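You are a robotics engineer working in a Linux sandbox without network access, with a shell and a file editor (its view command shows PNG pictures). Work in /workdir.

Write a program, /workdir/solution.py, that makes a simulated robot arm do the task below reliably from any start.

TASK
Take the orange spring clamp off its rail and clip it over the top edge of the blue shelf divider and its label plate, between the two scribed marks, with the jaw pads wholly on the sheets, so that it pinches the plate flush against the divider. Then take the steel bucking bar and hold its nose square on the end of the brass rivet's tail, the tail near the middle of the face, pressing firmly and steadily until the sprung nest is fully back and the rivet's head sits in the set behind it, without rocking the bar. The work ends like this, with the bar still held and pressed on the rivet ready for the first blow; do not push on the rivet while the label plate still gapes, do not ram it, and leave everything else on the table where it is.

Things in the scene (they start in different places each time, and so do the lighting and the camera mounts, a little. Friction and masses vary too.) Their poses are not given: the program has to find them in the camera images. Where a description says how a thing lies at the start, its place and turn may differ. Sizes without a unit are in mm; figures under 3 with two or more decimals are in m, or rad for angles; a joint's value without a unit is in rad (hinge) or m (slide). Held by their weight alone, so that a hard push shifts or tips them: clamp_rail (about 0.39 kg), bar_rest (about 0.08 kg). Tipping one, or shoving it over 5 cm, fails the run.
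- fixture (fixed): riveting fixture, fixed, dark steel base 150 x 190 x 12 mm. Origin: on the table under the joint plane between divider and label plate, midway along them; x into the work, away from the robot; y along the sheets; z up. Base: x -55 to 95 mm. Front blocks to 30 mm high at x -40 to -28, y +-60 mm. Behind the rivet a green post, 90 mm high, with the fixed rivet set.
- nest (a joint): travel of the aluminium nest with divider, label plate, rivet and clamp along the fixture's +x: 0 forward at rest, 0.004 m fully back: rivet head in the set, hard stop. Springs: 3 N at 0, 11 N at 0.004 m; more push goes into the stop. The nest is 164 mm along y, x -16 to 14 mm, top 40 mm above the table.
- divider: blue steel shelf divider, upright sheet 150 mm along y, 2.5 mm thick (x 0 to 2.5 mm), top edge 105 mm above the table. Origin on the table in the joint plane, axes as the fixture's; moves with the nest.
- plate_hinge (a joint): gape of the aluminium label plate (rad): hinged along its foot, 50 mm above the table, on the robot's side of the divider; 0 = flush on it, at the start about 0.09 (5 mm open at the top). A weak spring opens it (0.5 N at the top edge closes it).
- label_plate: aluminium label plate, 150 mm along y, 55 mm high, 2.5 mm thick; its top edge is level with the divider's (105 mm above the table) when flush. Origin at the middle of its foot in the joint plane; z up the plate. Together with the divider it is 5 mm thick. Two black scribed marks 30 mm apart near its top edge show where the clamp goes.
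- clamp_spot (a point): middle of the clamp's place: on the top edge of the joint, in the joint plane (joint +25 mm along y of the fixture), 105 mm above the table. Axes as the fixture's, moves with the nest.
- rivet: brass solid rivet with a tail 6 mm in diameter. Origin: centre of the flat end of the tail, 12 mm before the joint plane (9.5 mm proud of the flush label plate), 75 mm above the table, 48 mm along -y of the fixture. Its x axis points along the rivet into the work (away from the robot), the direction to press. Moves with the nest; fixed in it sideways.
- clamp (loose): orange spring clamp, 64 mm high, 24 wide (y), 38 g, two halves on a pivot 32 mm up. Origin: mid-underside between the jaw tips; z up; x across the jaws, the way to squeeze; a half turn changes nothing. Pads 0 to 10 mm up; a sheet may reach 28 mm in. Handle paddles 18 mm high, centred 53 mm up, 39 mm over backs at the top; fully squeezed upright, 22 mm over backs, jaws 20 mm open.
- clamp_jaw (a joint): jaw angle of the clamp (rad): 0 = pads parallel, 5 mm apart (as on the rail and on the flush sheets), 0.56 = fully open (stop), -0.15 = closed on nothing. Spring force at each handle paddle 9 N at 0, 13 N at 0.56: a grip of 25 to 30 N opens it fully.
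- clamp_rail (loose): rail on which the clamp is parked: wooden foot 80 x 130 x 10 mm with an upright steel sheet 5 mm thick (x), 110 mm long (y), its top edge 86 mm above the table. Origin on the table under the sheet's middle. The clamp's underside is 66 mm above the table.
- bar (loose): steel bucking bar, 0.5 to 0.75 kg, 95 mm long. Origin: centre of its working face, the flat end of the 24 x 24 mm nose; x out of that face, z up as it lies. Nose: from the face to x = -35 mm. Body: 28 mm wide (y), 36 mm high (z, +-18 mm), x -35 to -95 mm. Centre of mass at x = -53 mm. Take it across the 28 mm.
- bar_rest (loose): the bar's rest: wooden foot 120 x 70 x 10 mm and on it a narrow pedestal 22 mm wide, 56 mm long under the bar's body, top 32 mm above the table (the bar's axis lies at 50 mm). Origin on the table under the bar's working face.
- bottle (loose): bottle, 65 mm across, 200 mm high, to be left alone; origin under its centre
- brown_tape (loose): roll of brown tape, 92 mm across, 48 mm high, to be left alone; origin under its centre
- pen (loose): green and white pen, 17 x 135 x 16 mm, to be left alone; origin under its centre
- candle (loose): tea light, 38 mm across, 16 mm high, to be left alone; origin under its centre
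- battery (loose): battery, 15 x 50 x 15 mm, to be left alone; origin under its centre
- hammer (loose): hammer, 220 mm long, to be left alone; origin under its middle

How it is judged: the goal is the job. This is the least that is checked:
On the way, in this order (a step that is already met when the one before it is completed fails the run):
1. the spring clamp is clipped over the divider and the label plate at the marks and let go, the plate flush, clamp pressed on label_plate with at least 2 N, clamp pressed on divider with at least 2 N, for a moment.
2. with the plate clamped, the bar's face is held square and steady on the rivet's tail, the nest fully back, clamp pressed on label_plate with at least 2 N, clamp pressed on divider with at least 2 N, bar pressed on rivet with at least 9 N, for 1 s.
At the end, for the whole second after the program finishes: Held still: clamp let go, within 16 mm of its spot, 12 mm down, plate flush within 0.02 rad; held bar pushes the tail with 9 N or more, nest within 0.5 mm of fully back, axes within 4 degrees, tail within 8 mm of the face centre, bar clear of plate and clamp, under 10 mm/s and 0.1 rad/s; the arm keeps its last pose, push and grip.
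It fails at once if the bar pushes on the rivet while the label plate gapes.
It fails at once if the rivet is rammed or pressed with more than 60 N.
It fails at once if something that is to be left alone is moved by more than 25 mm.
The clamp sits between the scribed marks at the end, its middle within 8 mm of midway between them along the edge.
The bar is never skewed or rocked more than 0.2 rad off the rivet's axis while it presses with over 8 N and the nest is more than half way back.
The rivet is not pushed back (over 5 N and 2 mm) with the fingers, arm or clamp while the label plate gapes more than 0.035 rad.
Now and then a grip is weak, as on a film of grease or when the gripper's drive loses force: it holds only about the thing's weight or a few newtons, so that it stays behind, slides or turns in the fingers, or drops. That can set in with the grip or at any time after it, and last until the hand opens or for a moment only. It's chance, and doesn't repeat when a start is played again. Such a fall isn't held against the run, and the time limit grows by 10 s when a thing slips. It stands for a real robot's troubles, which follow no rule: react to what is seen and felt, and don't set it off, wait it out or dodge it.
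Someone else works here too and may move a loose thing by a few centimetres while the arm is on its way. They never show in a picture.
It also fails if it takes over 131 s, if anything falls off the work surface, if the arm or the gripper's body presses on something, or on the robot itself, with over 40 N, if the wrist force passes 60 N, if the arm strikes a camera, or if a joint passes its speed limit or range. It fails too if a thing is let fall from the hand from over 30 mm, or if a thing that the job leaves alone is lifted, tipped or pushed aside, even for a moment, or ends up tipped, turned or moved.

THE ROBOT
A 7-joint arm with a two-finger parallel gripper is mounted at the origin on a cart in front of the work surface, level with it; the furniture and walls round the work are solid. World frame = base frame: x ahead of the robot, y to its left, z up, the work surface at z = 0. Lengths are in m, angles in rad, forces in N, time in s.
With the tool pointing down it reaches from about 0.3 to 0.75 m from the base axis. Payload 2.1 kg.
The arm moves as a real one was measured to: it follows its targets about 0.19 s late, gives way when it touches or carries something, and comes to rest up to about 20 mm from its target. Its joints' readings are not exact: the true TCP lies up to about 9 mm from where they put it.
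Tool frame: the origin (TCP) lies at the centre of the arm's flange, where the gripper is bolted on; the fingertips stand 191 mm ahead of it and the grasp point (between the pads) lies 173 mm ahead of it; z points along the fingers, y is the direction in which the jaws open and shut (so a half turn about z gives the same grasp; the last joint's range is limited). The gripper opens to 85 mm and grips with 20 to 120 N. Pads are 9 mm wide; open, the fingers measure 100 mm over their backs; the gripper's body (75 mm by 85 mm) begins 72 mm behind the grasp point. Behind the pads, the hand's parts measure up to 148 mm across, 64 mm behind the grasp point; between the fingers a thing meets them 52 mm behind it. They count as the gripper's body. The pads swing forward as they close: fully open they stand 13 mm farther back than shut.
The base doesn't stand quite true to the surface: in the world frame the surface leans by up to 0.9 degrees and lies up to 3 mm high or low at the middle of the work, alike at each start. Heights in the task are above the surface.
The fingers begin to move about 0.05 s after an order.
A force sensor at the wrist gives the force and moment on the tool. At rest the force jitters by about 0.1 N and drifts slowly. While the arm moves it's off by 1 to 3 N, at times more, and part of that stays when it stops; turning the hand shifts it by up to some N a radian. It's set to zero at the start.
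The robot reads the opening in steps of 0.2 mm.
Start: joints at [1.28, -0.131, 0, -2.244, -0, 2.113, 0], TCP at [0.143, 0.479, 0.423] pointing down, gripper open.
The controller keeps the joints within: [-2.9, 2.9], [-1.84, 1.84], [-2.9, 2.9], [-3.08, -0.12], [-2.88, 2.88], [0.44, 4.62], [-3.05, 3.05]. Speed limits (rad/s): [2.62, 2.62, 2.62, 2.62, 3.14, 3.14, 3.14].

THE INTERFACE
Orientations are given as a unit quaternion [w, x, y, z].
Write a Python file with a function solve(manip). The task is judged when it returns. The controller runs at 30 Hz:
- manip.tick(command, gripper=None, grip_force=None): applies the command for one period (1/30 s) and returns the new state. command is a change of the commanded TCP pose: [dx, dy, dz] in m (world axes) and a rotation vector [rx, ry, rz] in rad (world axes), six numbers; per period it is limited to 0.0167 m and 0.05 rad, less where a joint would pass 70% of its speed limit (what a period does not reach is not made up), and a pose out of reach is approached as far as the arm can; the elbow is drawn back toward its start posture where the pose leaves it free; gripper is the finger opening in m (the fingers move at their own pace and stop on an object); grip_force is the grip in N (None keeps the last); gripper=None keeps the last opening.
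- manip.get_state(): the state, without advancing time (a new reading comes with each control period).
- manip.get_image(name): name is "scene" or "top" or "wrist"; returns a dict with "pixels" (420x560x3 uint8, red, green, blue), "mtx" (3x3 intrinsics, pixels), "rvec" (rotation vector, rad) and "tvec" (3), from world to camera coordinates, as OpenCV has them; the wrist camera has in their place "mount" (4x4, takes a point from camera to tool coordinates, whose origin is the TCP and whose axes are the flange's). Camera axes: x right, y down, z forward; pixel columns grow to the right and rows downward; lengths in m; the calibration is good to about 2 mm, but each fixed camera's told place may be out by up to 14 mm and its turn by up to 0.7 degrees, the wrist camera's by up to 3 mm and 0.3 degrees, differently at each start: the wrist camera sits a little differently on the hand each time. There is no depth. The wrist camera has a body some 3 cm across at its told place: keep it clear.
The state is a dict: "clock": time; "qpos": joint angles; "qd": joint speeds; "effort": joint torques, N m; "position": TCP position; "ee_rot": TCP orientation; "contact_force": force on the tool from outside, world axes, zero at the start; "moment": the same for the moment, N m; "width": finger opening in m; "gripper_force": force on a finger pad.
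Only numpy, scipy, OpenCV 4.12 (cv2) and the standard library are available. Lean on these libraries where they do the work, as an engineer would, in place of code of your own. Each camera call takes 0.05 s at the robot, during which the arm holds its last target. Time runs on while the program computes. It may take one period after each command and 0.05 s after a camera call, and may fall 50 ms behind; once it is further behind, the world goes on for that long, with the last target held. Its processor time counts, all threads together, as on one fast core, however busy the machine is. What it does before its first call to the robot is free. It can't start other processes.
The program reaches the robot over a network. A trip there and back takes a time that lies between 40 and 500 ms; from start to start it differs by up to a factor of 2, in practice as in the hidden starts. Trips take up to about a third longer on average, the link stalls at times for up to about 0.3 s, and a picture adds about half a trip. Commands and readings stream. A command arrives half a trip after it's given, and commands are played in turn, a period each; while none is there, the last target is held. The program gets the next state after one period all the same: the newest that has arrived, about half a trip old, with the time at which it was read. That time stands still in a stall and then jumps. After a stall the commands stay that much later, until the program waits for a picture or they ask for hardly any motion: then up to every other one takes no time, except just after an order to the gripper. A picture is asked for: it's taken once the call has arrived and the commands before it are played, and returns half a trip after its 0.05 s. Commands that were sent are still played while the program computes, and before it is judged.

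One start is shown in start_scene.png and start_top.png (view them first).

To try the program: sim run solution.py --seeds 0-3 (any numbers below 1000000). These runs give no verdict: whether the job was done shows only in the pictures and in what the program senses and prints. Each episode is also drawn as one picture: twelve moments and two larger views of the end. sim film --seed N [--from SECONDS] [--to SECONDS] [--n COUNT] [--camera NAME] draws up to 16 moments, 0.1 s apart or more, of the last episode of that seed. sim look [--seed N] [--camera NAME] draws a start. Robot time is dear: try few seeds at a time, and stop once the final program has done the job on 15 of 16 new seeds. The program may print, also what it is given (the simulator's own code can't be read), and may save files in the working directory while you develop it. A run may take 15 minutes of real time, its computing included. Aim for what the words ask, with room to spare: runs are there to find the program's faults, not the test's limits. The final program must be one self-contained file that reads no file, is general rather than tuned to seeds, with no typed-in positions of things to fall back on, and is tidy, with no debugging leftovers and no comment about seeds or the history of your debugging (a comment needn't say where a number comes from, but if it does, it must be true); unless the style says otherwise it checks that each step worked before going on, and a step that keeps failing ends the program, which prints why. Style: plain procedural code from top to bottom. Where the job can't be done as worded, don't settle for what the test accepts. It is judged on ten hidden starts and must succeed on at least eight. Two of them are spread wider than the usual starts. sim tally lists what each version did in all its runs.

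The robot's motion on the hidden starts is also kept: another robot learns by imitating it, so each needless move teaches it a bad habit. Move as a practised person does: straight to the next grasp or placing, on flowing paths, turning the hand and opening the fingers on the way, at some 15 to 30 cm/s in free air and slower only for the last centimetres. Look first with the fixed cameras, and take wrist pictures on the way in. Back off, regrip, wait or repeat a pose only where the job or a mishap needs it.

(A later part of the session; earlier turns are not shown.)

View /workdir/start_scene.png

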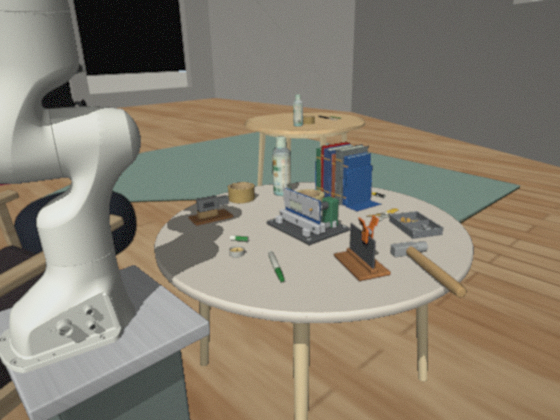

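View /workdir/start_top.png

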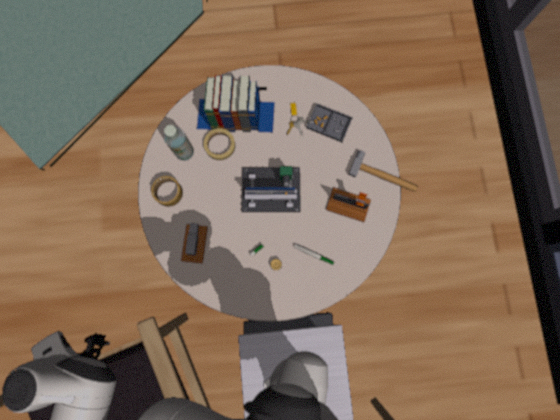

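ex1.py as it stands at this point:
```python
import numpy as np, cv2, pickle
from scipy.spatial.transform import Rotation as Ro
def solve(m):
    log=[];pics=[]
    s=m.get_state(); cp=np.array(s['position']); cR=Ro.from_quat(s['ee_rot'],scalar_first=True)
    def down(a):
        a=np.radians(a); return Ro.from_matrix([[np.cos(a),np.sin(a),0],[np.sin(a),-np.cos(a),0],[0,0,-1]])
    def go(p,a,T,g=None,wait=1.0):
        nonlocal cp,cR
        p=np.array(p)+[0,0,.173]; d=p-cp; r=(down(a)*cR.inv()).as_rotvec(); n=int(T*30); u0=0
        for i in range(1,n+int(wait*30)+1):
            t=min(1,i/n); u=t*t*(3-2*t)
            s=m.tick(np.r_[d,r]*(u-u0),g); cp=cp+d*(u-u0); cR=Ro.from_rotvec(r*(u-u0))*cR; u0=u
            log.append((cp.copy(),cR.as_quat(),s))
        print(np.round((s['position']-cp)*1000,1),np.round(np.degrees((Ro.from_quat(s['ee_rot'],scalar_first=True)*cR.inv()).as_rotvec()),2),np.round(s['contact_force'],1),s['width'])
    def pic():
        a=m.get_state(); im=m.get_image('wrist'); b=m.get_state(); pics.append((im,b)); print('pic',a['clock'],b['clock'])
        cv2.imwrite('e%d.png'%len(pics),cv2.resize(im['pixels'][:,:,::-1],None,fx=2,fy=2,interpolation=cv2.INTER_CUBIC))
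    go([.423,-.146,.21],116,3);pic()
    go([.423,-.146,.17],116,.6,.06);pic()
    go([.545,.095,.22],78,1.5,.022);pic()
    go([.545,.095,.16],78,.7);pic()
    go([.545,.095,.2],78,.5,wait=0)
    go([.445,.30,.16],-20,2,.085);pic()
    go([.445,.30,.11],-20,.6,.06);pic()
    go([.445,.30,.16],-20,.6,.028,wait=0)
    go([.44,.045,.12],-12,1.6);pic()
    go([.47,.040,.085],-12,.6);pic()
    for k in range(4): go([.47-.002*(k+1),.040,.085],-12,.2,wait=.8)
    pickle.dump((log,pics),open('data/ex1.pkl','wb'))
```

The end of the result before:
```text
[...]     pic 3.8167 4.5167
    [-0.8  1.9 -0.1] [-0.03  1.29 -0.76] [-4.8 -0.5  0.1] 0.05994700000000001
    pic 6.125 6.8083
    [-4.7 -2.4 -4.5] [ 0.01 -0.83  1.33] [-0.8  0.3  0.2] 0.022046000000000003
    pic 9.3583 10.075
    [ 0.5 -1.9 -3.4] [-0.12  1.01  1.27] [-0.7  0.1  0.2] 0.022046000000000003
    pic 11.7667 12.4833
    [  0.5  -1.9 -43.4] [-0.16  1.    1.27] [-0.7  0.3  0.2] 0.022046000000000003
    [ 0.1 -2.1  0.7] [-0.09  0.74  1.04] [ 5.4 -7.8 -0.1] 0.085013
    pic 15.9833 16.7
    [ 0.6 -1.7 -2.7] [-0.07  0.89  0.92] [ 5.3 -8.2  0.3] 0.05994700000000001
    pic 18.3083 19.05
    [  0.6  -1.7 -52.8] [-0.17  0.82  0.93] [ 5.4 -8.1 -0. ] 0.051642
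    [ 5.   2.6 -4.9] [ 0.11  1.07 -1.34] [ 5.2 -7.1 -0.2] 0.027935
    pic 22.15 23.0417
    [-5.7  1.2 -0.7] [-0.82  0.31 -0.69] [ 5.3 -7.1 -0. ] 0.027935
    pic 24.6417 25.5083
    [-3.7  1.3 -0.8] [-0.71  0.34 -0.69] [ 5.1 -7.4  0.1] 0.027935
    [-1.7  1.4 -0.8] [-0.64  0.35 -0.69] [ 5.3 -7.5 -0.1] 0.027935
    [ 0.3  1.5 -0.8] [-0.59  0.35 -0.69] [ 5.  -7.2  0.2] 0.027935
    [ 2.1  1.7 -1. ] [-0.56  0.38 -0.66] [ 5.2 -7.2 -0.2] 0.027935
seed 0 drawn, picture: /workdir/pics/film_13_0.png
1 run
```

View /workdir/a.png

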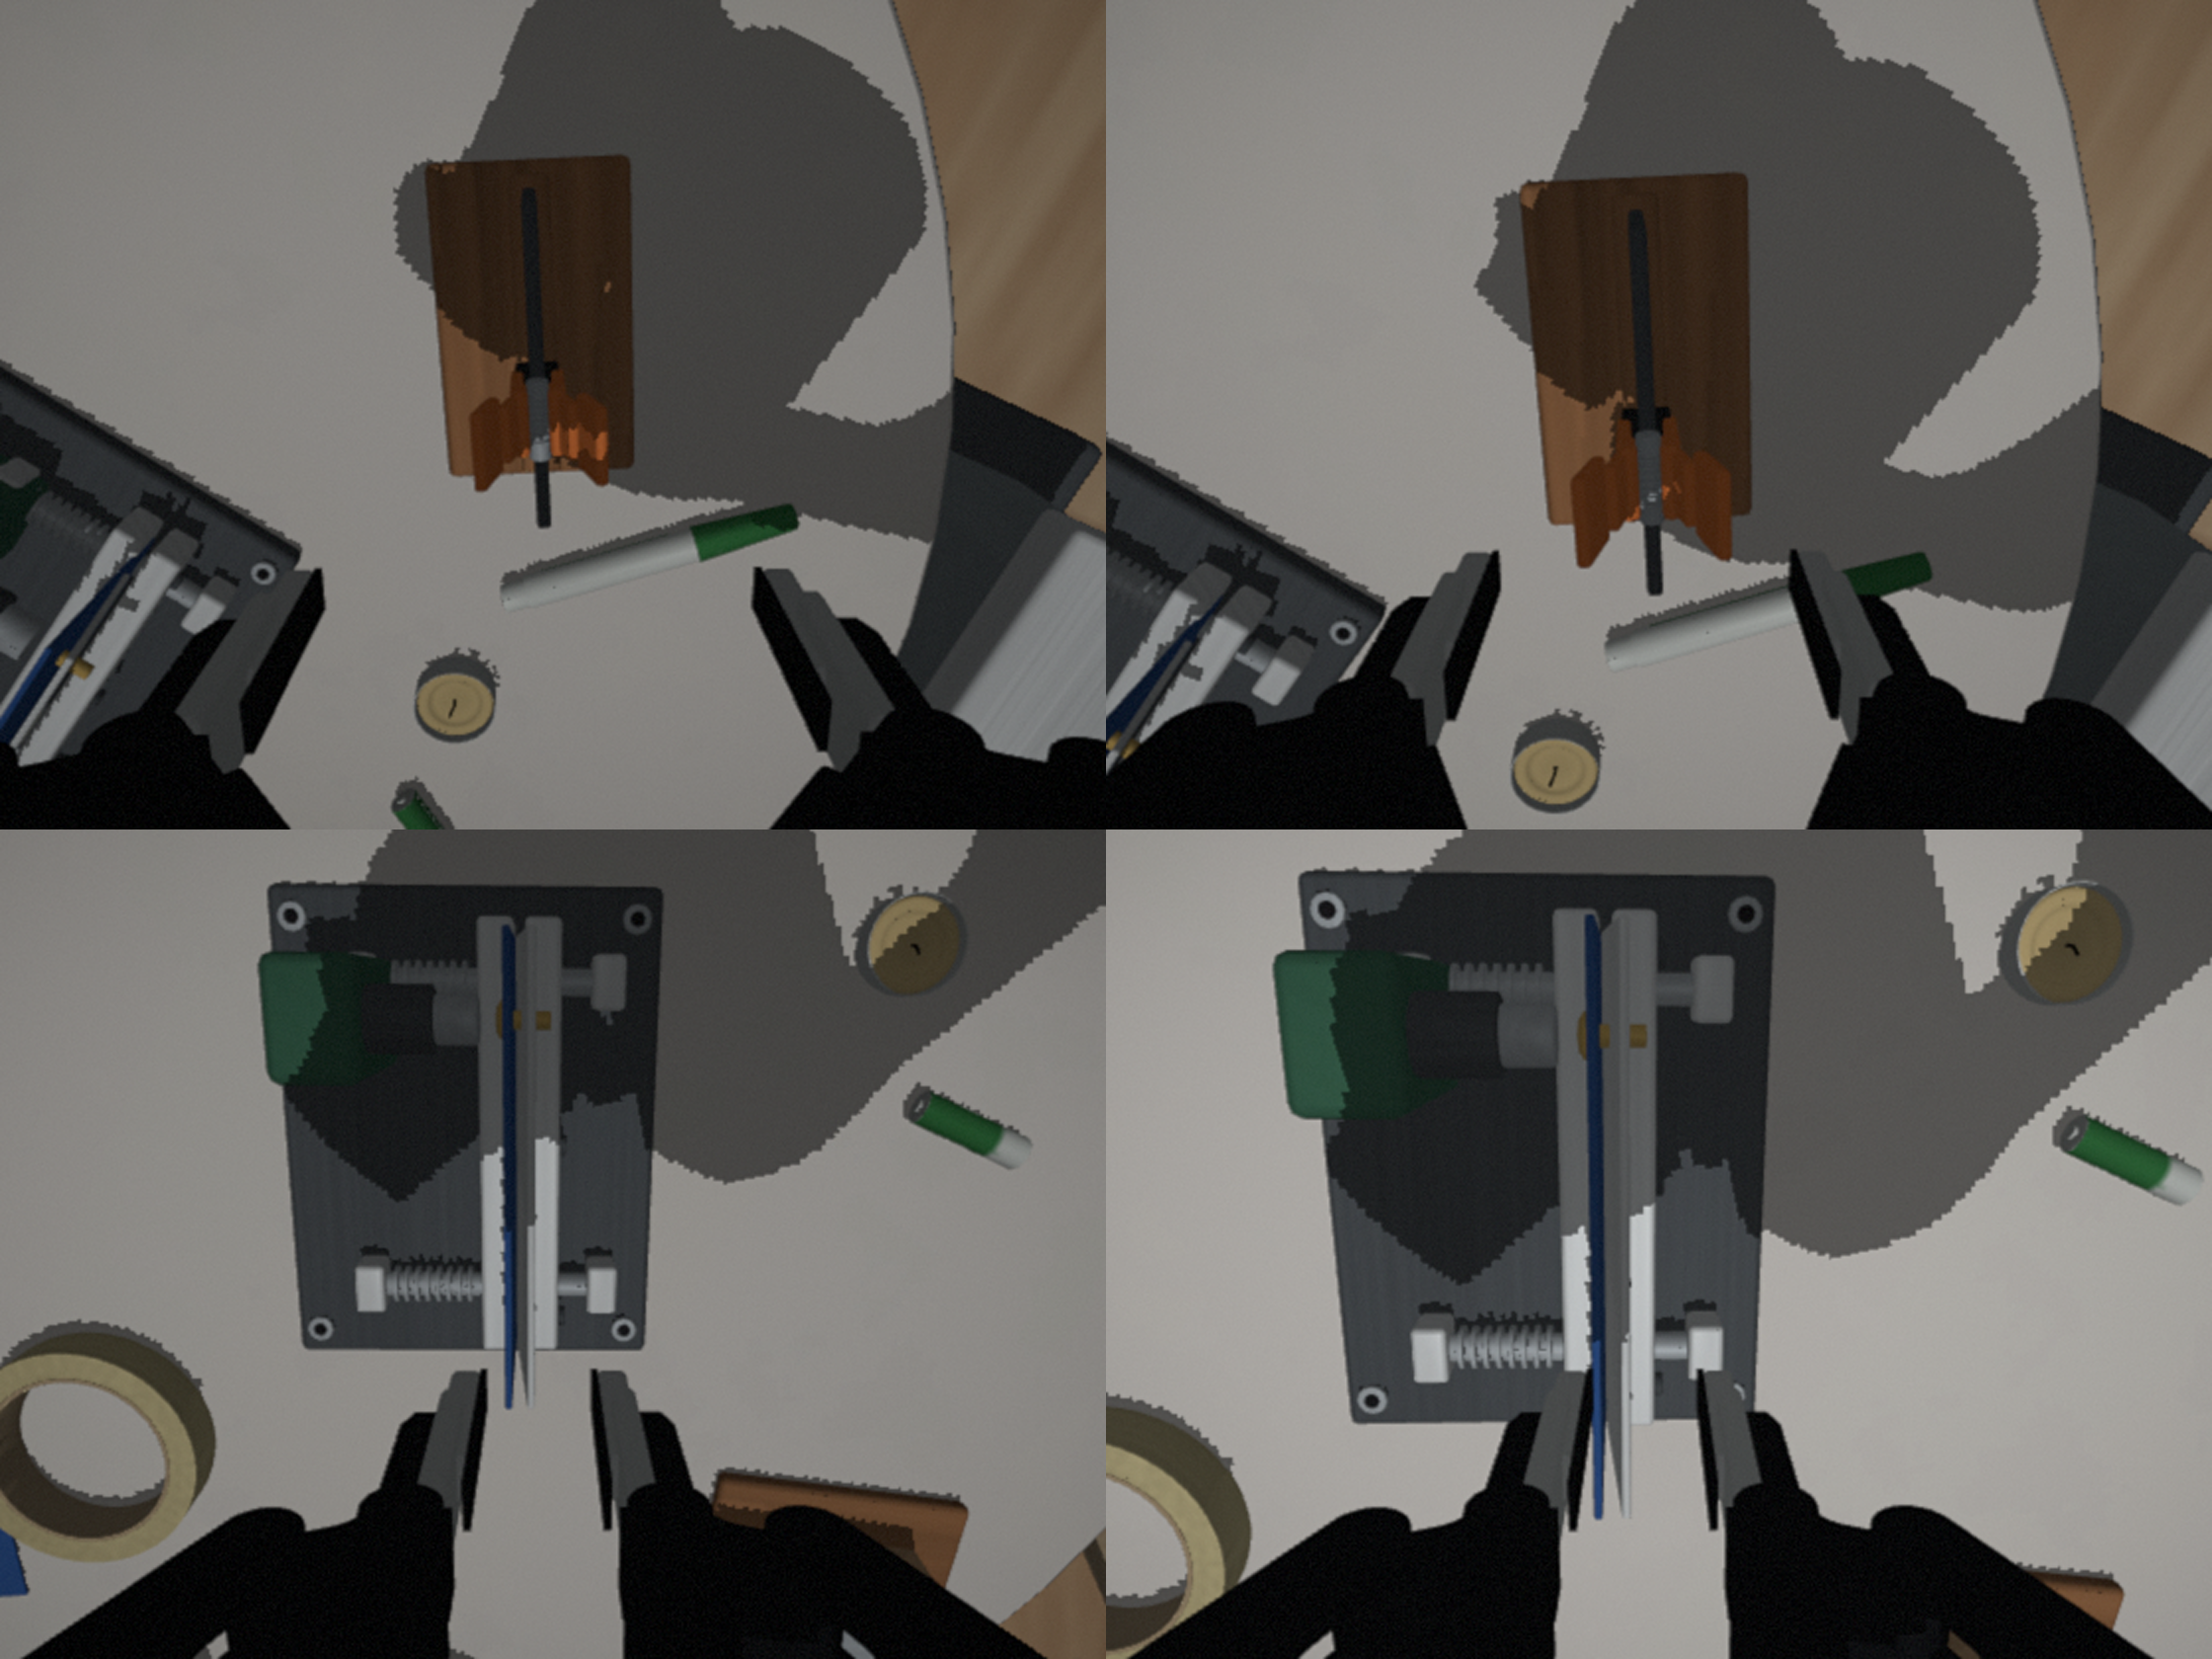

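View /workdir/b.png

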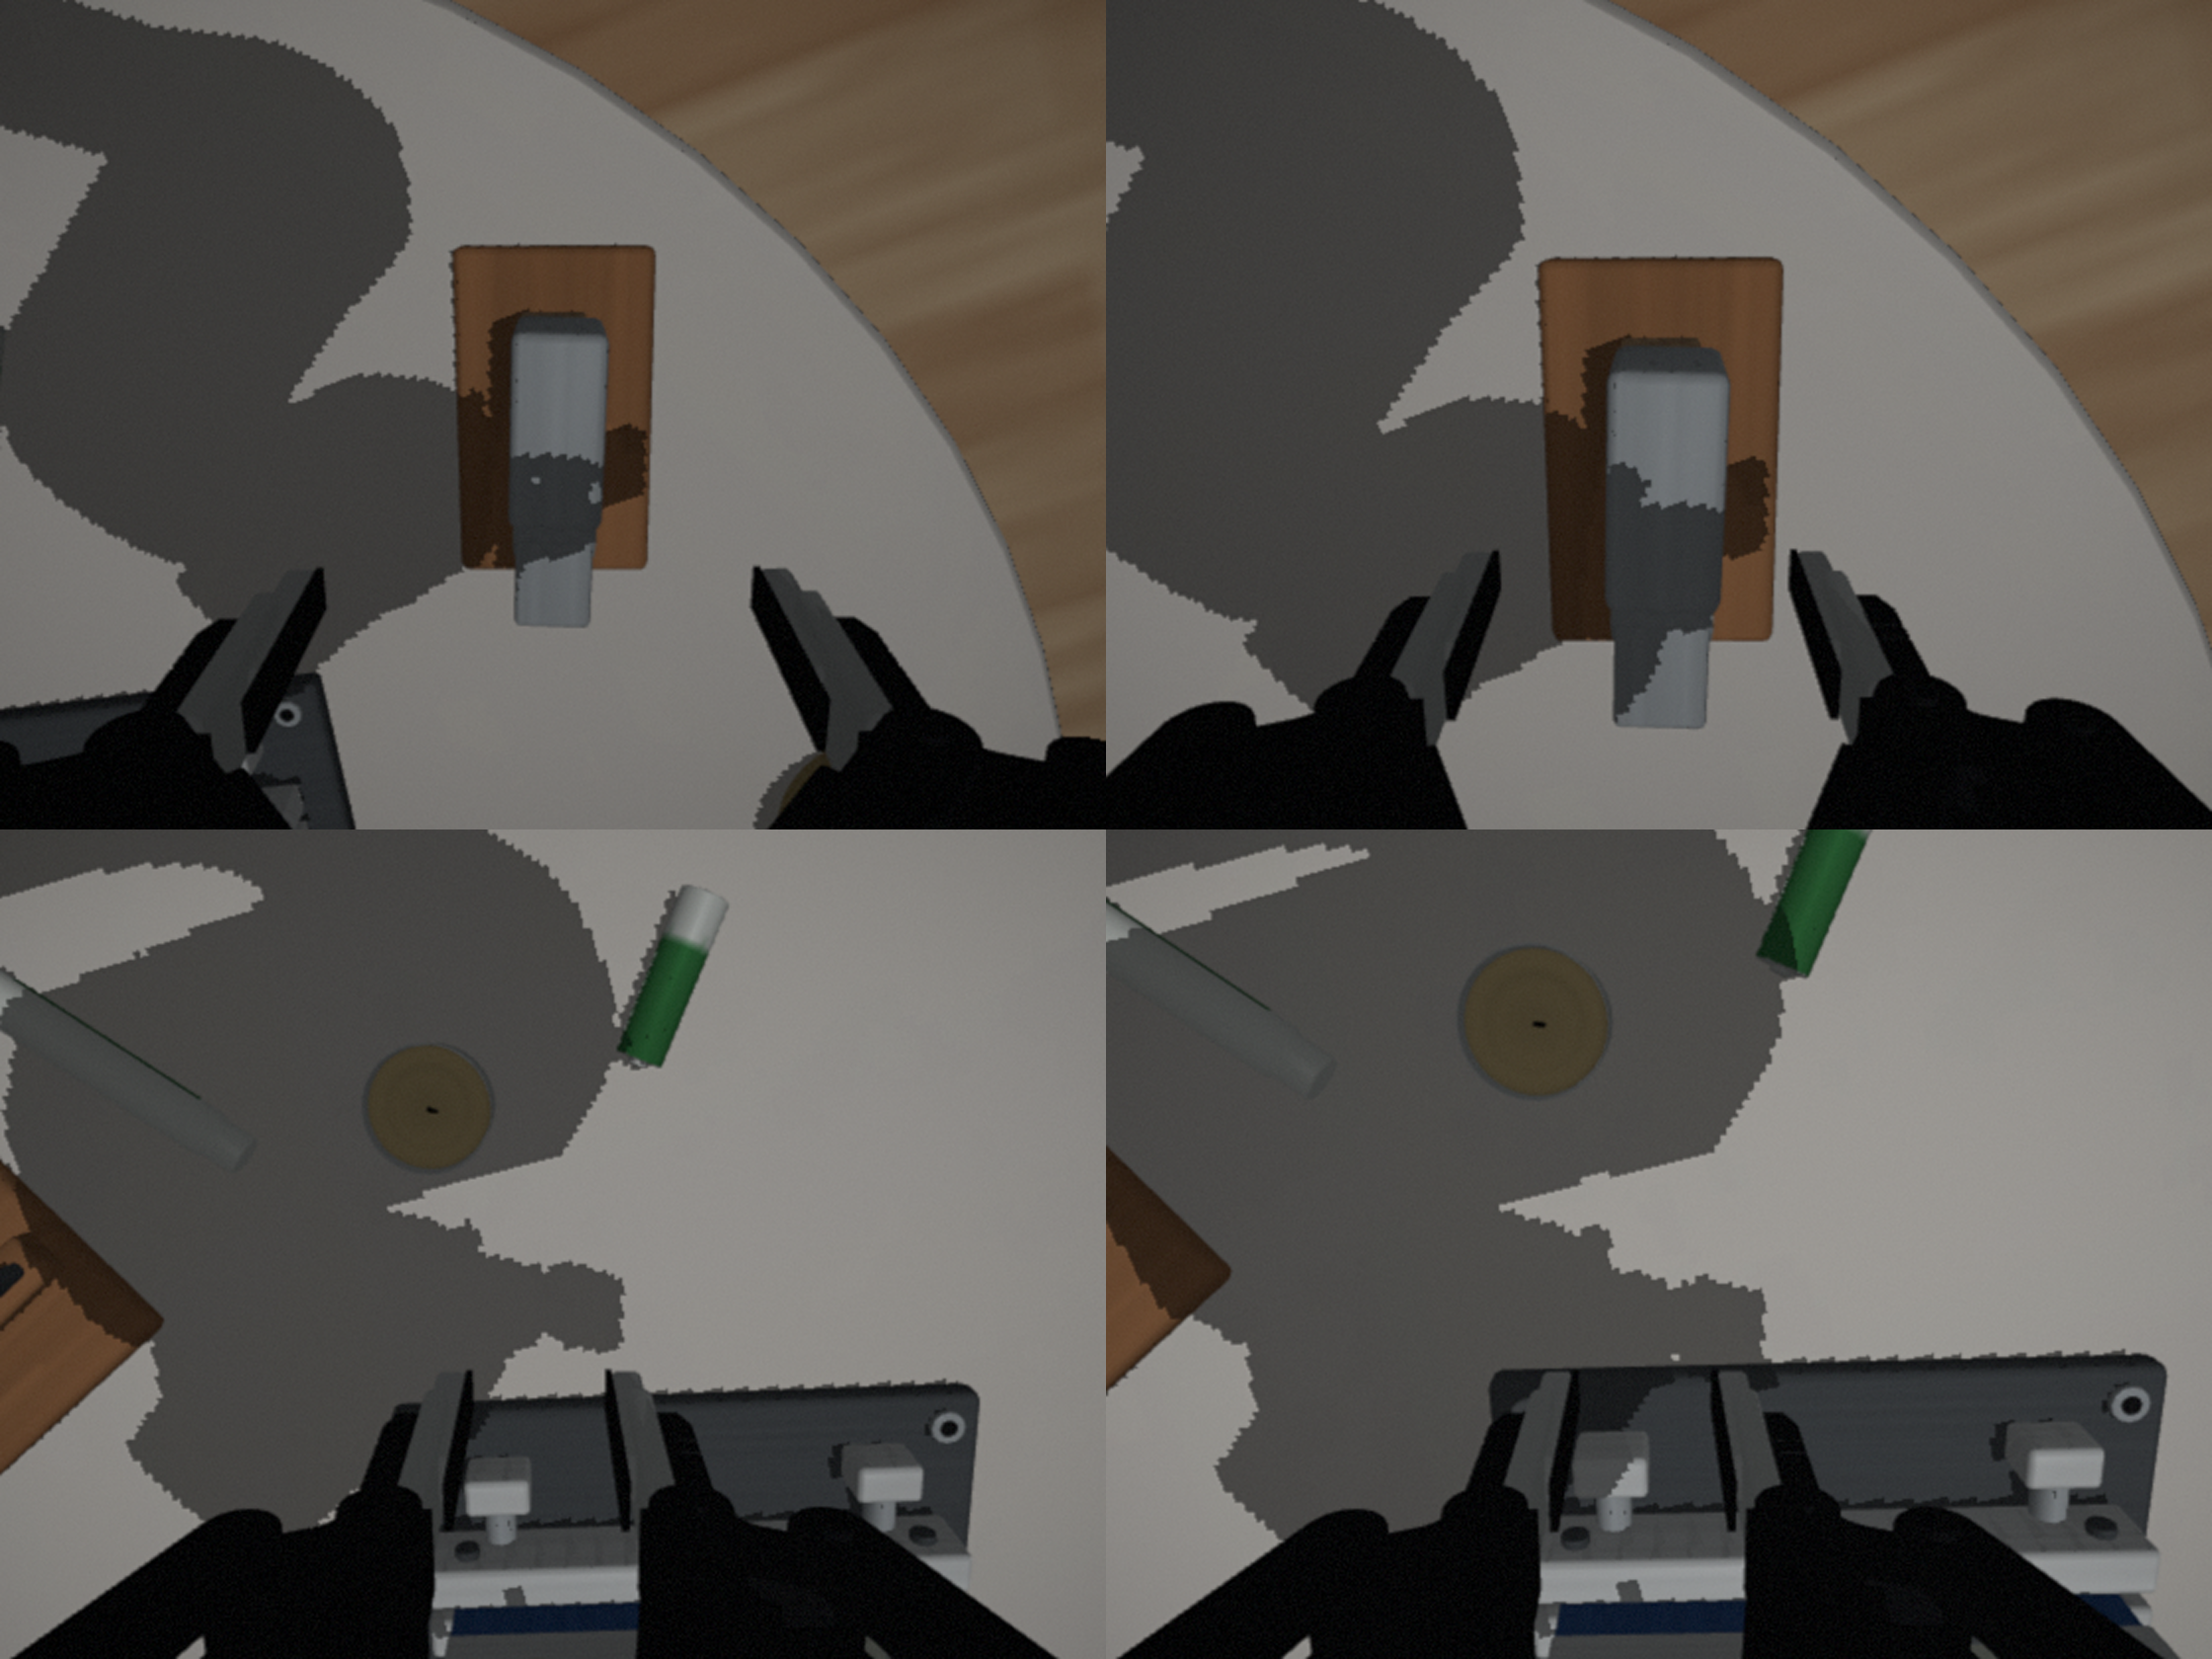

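```bash
cd /workdir; python3 -c "import matplotlib" ; cat > kin.py <<'E'
import numpy as np,cv2
from scipy.spatial.transform import Rotation as Ro
DH=[(0,.333,0),(0,0,-np.pi/2),(0,.316,np.pi/2),(.0825,0,np.pi/2),(-.0825,.384,-np.pi/2),(0,0,np.pi/2),(.088,.107,np.pi/2)]
def fk(q):
    T=np.eye(4);Z=[];P=[]
    for (a,d,al),t in zip(DH,q):
        c,s,ca,sa=np.cos(t),np.sin(t),np.cos(al),np.sin(al)
        T=T@np.array([[c,-s,0,a],[s*ca,c*ca,-sa,-d*sa],[s*sa,c*sa,ca,d*ca],[0,0,0,1]]);Z.append(T[:3,2]);P.append(T[:3,3])
    Z=np.array(Z);P=np.array(P)
    return T,np.r_[np.cross(Z,T[:3,3]-P).T,Z.T]
def plot(fn,t,rows,W=1900,H=200,names=None):
    out=[]
    for k,r in enumerate(rows):
        im=np.full((H,W,3),255,np.uint8); r=np.array(r,float).reshape(len(t),-1); lo,hi=r.min(),r.max()+1e-9
        X=lambda x:(x-t[0])/(t[-1]-t[0])*(W-1); Y=lambda y:(H-5)-(y-lo)/(hi-lo)*(H-10)
        for s in range(int(t[0])+1,int(t[-1])+1):
            cv2.line(im,(int(X(s)),0),(int(X(s)),H),(225,225,225)); cv2.putText(im,str(s),(int(X(s)),H-3),0,.35,(0,0,0))
        cv2.line(im,(0,int(Y(0))),(W,int(Y(0))),(160,160,160))
        for j in range(r.shape[1]): cv2.polylines(im,[np.c_[X(t),Y(r[:,j])].astype(np.int32)],False,[(0,0,255),(0,160,0),(255,0,0),(0,0,0)][j%4],1,cv2.LINE_AA)
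        cv2.putText(im,'%s %.3g..%.3g'%(names[k] if names else k,lo,hi),(5,15),0,.5,(0,0,0)); im[-1]=0; out.append(im)
    cv2.imwrite(fn,np.vstack(out))
E
cat > t2.py <<'E'
from kin import *;import pickle
np.set_printoptions(precision=2,suppress=True,linewidth=160)
log,pics=pickle.load(open('data/ex1.pkl','rb'))
s=log[100][2];T,J=fk(s['qpos']);print(T,s['position'],Ro.from_quat(s['ee_rot'],scalar_first=True).as_matrix(), (T[:3,3]-s['position'])*1e3)
t=np.arange(len(log))/30
q=np.array([l[2]['qpos'] for l in log]); qc=[]
x=q[0].copy()
for cp,cq,s in log:
    x[2]=s['qpos'][2]
    for _ in range(4):
        T,J=fk(x); e=np.r_[cp-T[:3,3],(Ro.from_quat(cq)*Ro.from_matrix(T[:3,:3]).inv()).as_rotvec()]
        i=[0,1,3,4,5,6]; x[i]+=np.linalg.solve(J[:,i],e)
    qc.append(x.copy())
qc=np.array(qc)
plot('a.png',t,[np.c_[np.clip((qc-q)[:,j]*1e3,-30,30),np.clip(np.gradient(q[:,j])*30*200,-30,30)] if j!=2 else q[:,2] for j in range(7)]+[np.clip(np.diff([l[2]['clock'] for l in log],prepend=0),0,.2)])
for i in range(1,len(log)):
    if log[i][2]['clock']-log[i-1][2]['clock']>.4 : print(i,(qc-q)[i-1]*1e3,q[i-1])
for i in range(0,130,4): print(i,log[i][2]['clock'],(qc[i]-q[0])*1e3,(q[i]-q[0])*1e3)
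E
python3 t2.py
```

View /workdir/a.png

```text
[[-0.41  0.91 -0.01  0.41]
 [ 0.91  0.41  0.02 -0.13]
 [ 0.02  0.   -1.    0.38]
 [ 0.    0.    0.    1.  ]] [ 0.41 -0.13  0.38] [[-0.41  0.91 -0.01]
 [ 0.91  0.41  0.02]
 [ 0.02  0.   -1.  ]] [ 0.   -0.    0.03]
120 [ -3.12  16.78   0.    14.57   3.02  15.81 -20.64] [ 0.38 -0.33 -0.7  -2.48 -0.25  2.19 -2.15]
168 [ -4.7    0.55   0.    -4.8    7.72  26.96 -22.9 ] [ 0.09 -0.19 -0.42 -2.51 -0.12  2.31 -2.25]
243 [  2.72  12.04   0.    31.12   2.18 -33.35  24.56] [ 0.13  0.04  0.04 -2.13 -0.    2.19 -1.21]
294 [ 3.57 -8.37  0.   -6.21 -0.67 15.64 26.26] [ 0.14  0.14  0.03 -2.16 -0.    2.29 -1.21]
399 [ 3.62  2.41  0.   -1.91 -8.21 15.96 27.29] [ 0.49  0.09  0.1  -2.22 -0.    2.3   0.92]
447 [  3.36  -5.46   0.    -2.93 -11.25  11.02  28.07] [ 0.53  0.18  0.06 -2.26 -0.    2.43  0.93]
543 [ -5.62 -27.54   0.   -21.35 -15.55  12.48 -16.37] [ 0.3  -0.06 -0.19 -2.55 -0.01  2.48  0.35]
591 [ -2.51  11.66   0.    16.08  27.8    2.23 -37.65] [ 0.22  0.06 -0.13 -2.51 -0.01  2.56  0.32]
0 0.0 [-0.33 -0.52  0.   -0.69 -0.    0.17 -0.6 ] [0. 0. 0. 0. 0. 0. 0.]
4 0.0 [ -8.04 -13.27   0.   -15.66  -0.05   2.42 -14.66] [0. 0. 0. 0. 0. 0. 0.]
8 0.075 [-25.7  -41.52  -0.07 -48.35  -0.17   6.94 -46.52] [ 0.08  0.02 -0.07 -0.04 -0.03  0.06 -0.05]
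12 0.2417 [-53.61 -83.26  -0.04 -95.42  -0.33  12.38 -95.6 ] [ 0.05  0.08 -0.04  0.   -0.01  0.05 -0.03]
16 0.3667 [ -92.22 -136.33   -0.11 -153.12   -0.55   17.17 -161.7 ] [ 0.04  0.04 -0.11 -0.04 -0.05  0.05 -0.05]
20 0.4833 [-142.   -198.32   -0.82 -217.5    -1.06   19.76 -244.92] [ 0.04 -0.02 -0.82 -0.99 -0.03  0.08  0.03]
24 0.6 [-200.04 -266.48   -6.24 -284.56   -3.83   18.91 -344.21] [ 0.05 -0.49 -6.24 -6.69  0.05  0.03 -4.15]
28 0.7333 [-261.96 -337.47  -21.97 -350.32  -12.86   14.03 -456.89] [ -0.16 -11.75 -21.97 -27.04  -0.02   0.06 -30.88]
32 0.9083 [-326.88 -407.19  -50.1  -410.85  -31.38    5.45 -580.5 ] [-11.77 -56.41 -50.1  -79.91  -1.14   0.1  -96.36]
36 1.0167 [-415.16 -469.89  -71.44 -462.52  -48.43   -4.85 -723.44] [ -26.28  -98.92  -71.44 -124.4    -8.76    0.08 -149.58]
40 1.1833 [-499.02 -520.31 -111.42 -501.93  -79.53  -14.53 -870.56] [ -56.77 -178.53 -111.42 -203.7   -31.1     0.08 -246.28]
44 1.3083 [ -598.01  -551.51  -147.3   -526.74  -108.42   -19.36 -1030.82] [ -87.03 -244.75 -147.3  -266.77  -56.46    0.1  -330.21]
48 1.4 [ -707.78  -558.7   -176.91  -535.76  -131.11   -15.98 -1200.77] [-114.23 -294.84 -176.91 -312.54  -79.74    0.1  -398.  ]
52 1.5167 [ -802.03  -543.27  -218.58  -528.61  -159.2     -5.23 -1362.78] [-155.88 -358.63 -218.58 -367.95 -114.94    0.1  -492.15]
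56 1.7167 [ -846.29  -513.82  -299.29  -505.76  -209.88     7.26 -1495.46] [-246.09 -460.62 -299.29 -445.43 -186.91  -13.09 -674.5 ]
60 1.8417 [ -901.85  -466.44  -354.12  -471.65  -233.66    25.78 -1634.23] [-312.5  -513.93 -354.12 -478.38 -235.72  -26.09 -800.87]
64 1.975 [ -934.25  -412.54  -414.84  -428.96  -252.53    43.65 -1757.78] [-388.11 -555.69 -414.84 -499.35 -287.    -36.46 -943.77]
68 2.0833 [ -960.64  -354.35  -464.84  -382.23  -256.      60.86 -1873.28] [ -449.77  -575.04  -464.84  -505.16  -325.29   -39.46 -1063.81]
72 2.2 [ -968.42  -299.76  -517.56  -335.08  -254.85    74.26 -1971.87] [ -513.64  -582.04  -517.56  -504.71  -360.72   -39.55 -1193.73]
76 2.35 [ -948.44  -255.5   -583.24  -291.18  -257.27    82.35 -2047.42] [ -584.88  -580.45  -583.24  -493.89  -395.51   -39.57 -1356.05]
80 2.4583 [ -936.93  -217.21  -628.09  -255.13  -249.16    88.92 -2111.15] [ -626.82  -568.6   -628.09  -472.88  -410.12   -37.1  -1469.24]
84 2.6 [ -903.76  -196.08  -681.69  -229.38  -251.77    90.81 -2146.43] [ -670.57  -530.81  -681.69  -433.56  -414.37   -21.06 -1611.55]
88 2.725 [ -870.26  -191.07  -723.36  -217.14  -260.51    89.89 -2156.16] [ -698.79  -481.54  -723.36  -393.6   -414.43    -1.1  -1725.89]
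92 2.8917 [ -825.07  -203.41  -766.92  -215.43  -282.87    85.12 -2139.73] [ -726.93  -407.09  -766.92  -339.87  -403.36    25.21 -1859.88]
96 3.05 [ -801.24  -210.9   -789.57  -214.71  -295.48    82.22 -2130.06] [ -752.01  -337.7   -789.57  -293.52  -367.85    45.38 -1970.54]
100 3.1833 [ -796.25  -212.53  -794.3   -214.56  -298.17    81.58 -2128.  ] [ -769.39  -291.58  -794.3   -265.25  -342.13    55.28 -2030.47]
104 3.2583 [ -796.26  -212.53  -794.29  -214.56  -298.17    81.58 -2128.  ] [ -778.15  -270.61  -794.29  -253.39  -327.11    60.48 -2058.7 ]
108 3.425 [ -806.77  -209.12  -784.32  -214.88  -292.51    82.91 -2132.34] [ -805.2   -234.44  -784.32  -236.    -297.4     69.42 -2106.15]
112 3.575 [ -839.32  -199.15  -753.34  -215.83  -275.54    86.74 -2145.34] [ -839.79  -216.44  -753.34  -232.05  -276.78    73.26 -2127.03]
116 3.6917 [ -868.71  -190.89  -725.25  -216.6   -260.92    89.84 -2156.55] [ -867.21  -207.62  -725.25  -231.92  -262.97    75.31 -2137.13]
120 4.55 [-1038.66  -153.43  -561.46  -220.38  -186.46   103.87 -2213.73] [-1035.17  -167.32  -561.46  -231.97  -192.79    84.86 -2191.95]
124 4.625 [-1043.38  -140.3   -559.8   -230.08  -180.39   125.14 -2219.14] [-1037.09  -166.47  -559.8   -231.99  -192.41    85.08 -2192.32]
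128 4.825 [-1049.18  -116.63  -558.69  -245.92  -169.48   162.1  -2228.64] [-1038.46  -165.98  -558.69  -231.95  -192.26    85.21 -2192.71]
Traceback (most recent call last):
  File "<string>", line 1, in <module>
    import matplotlib
ModuleNotFoundError: No module named 'matplotlib'
```

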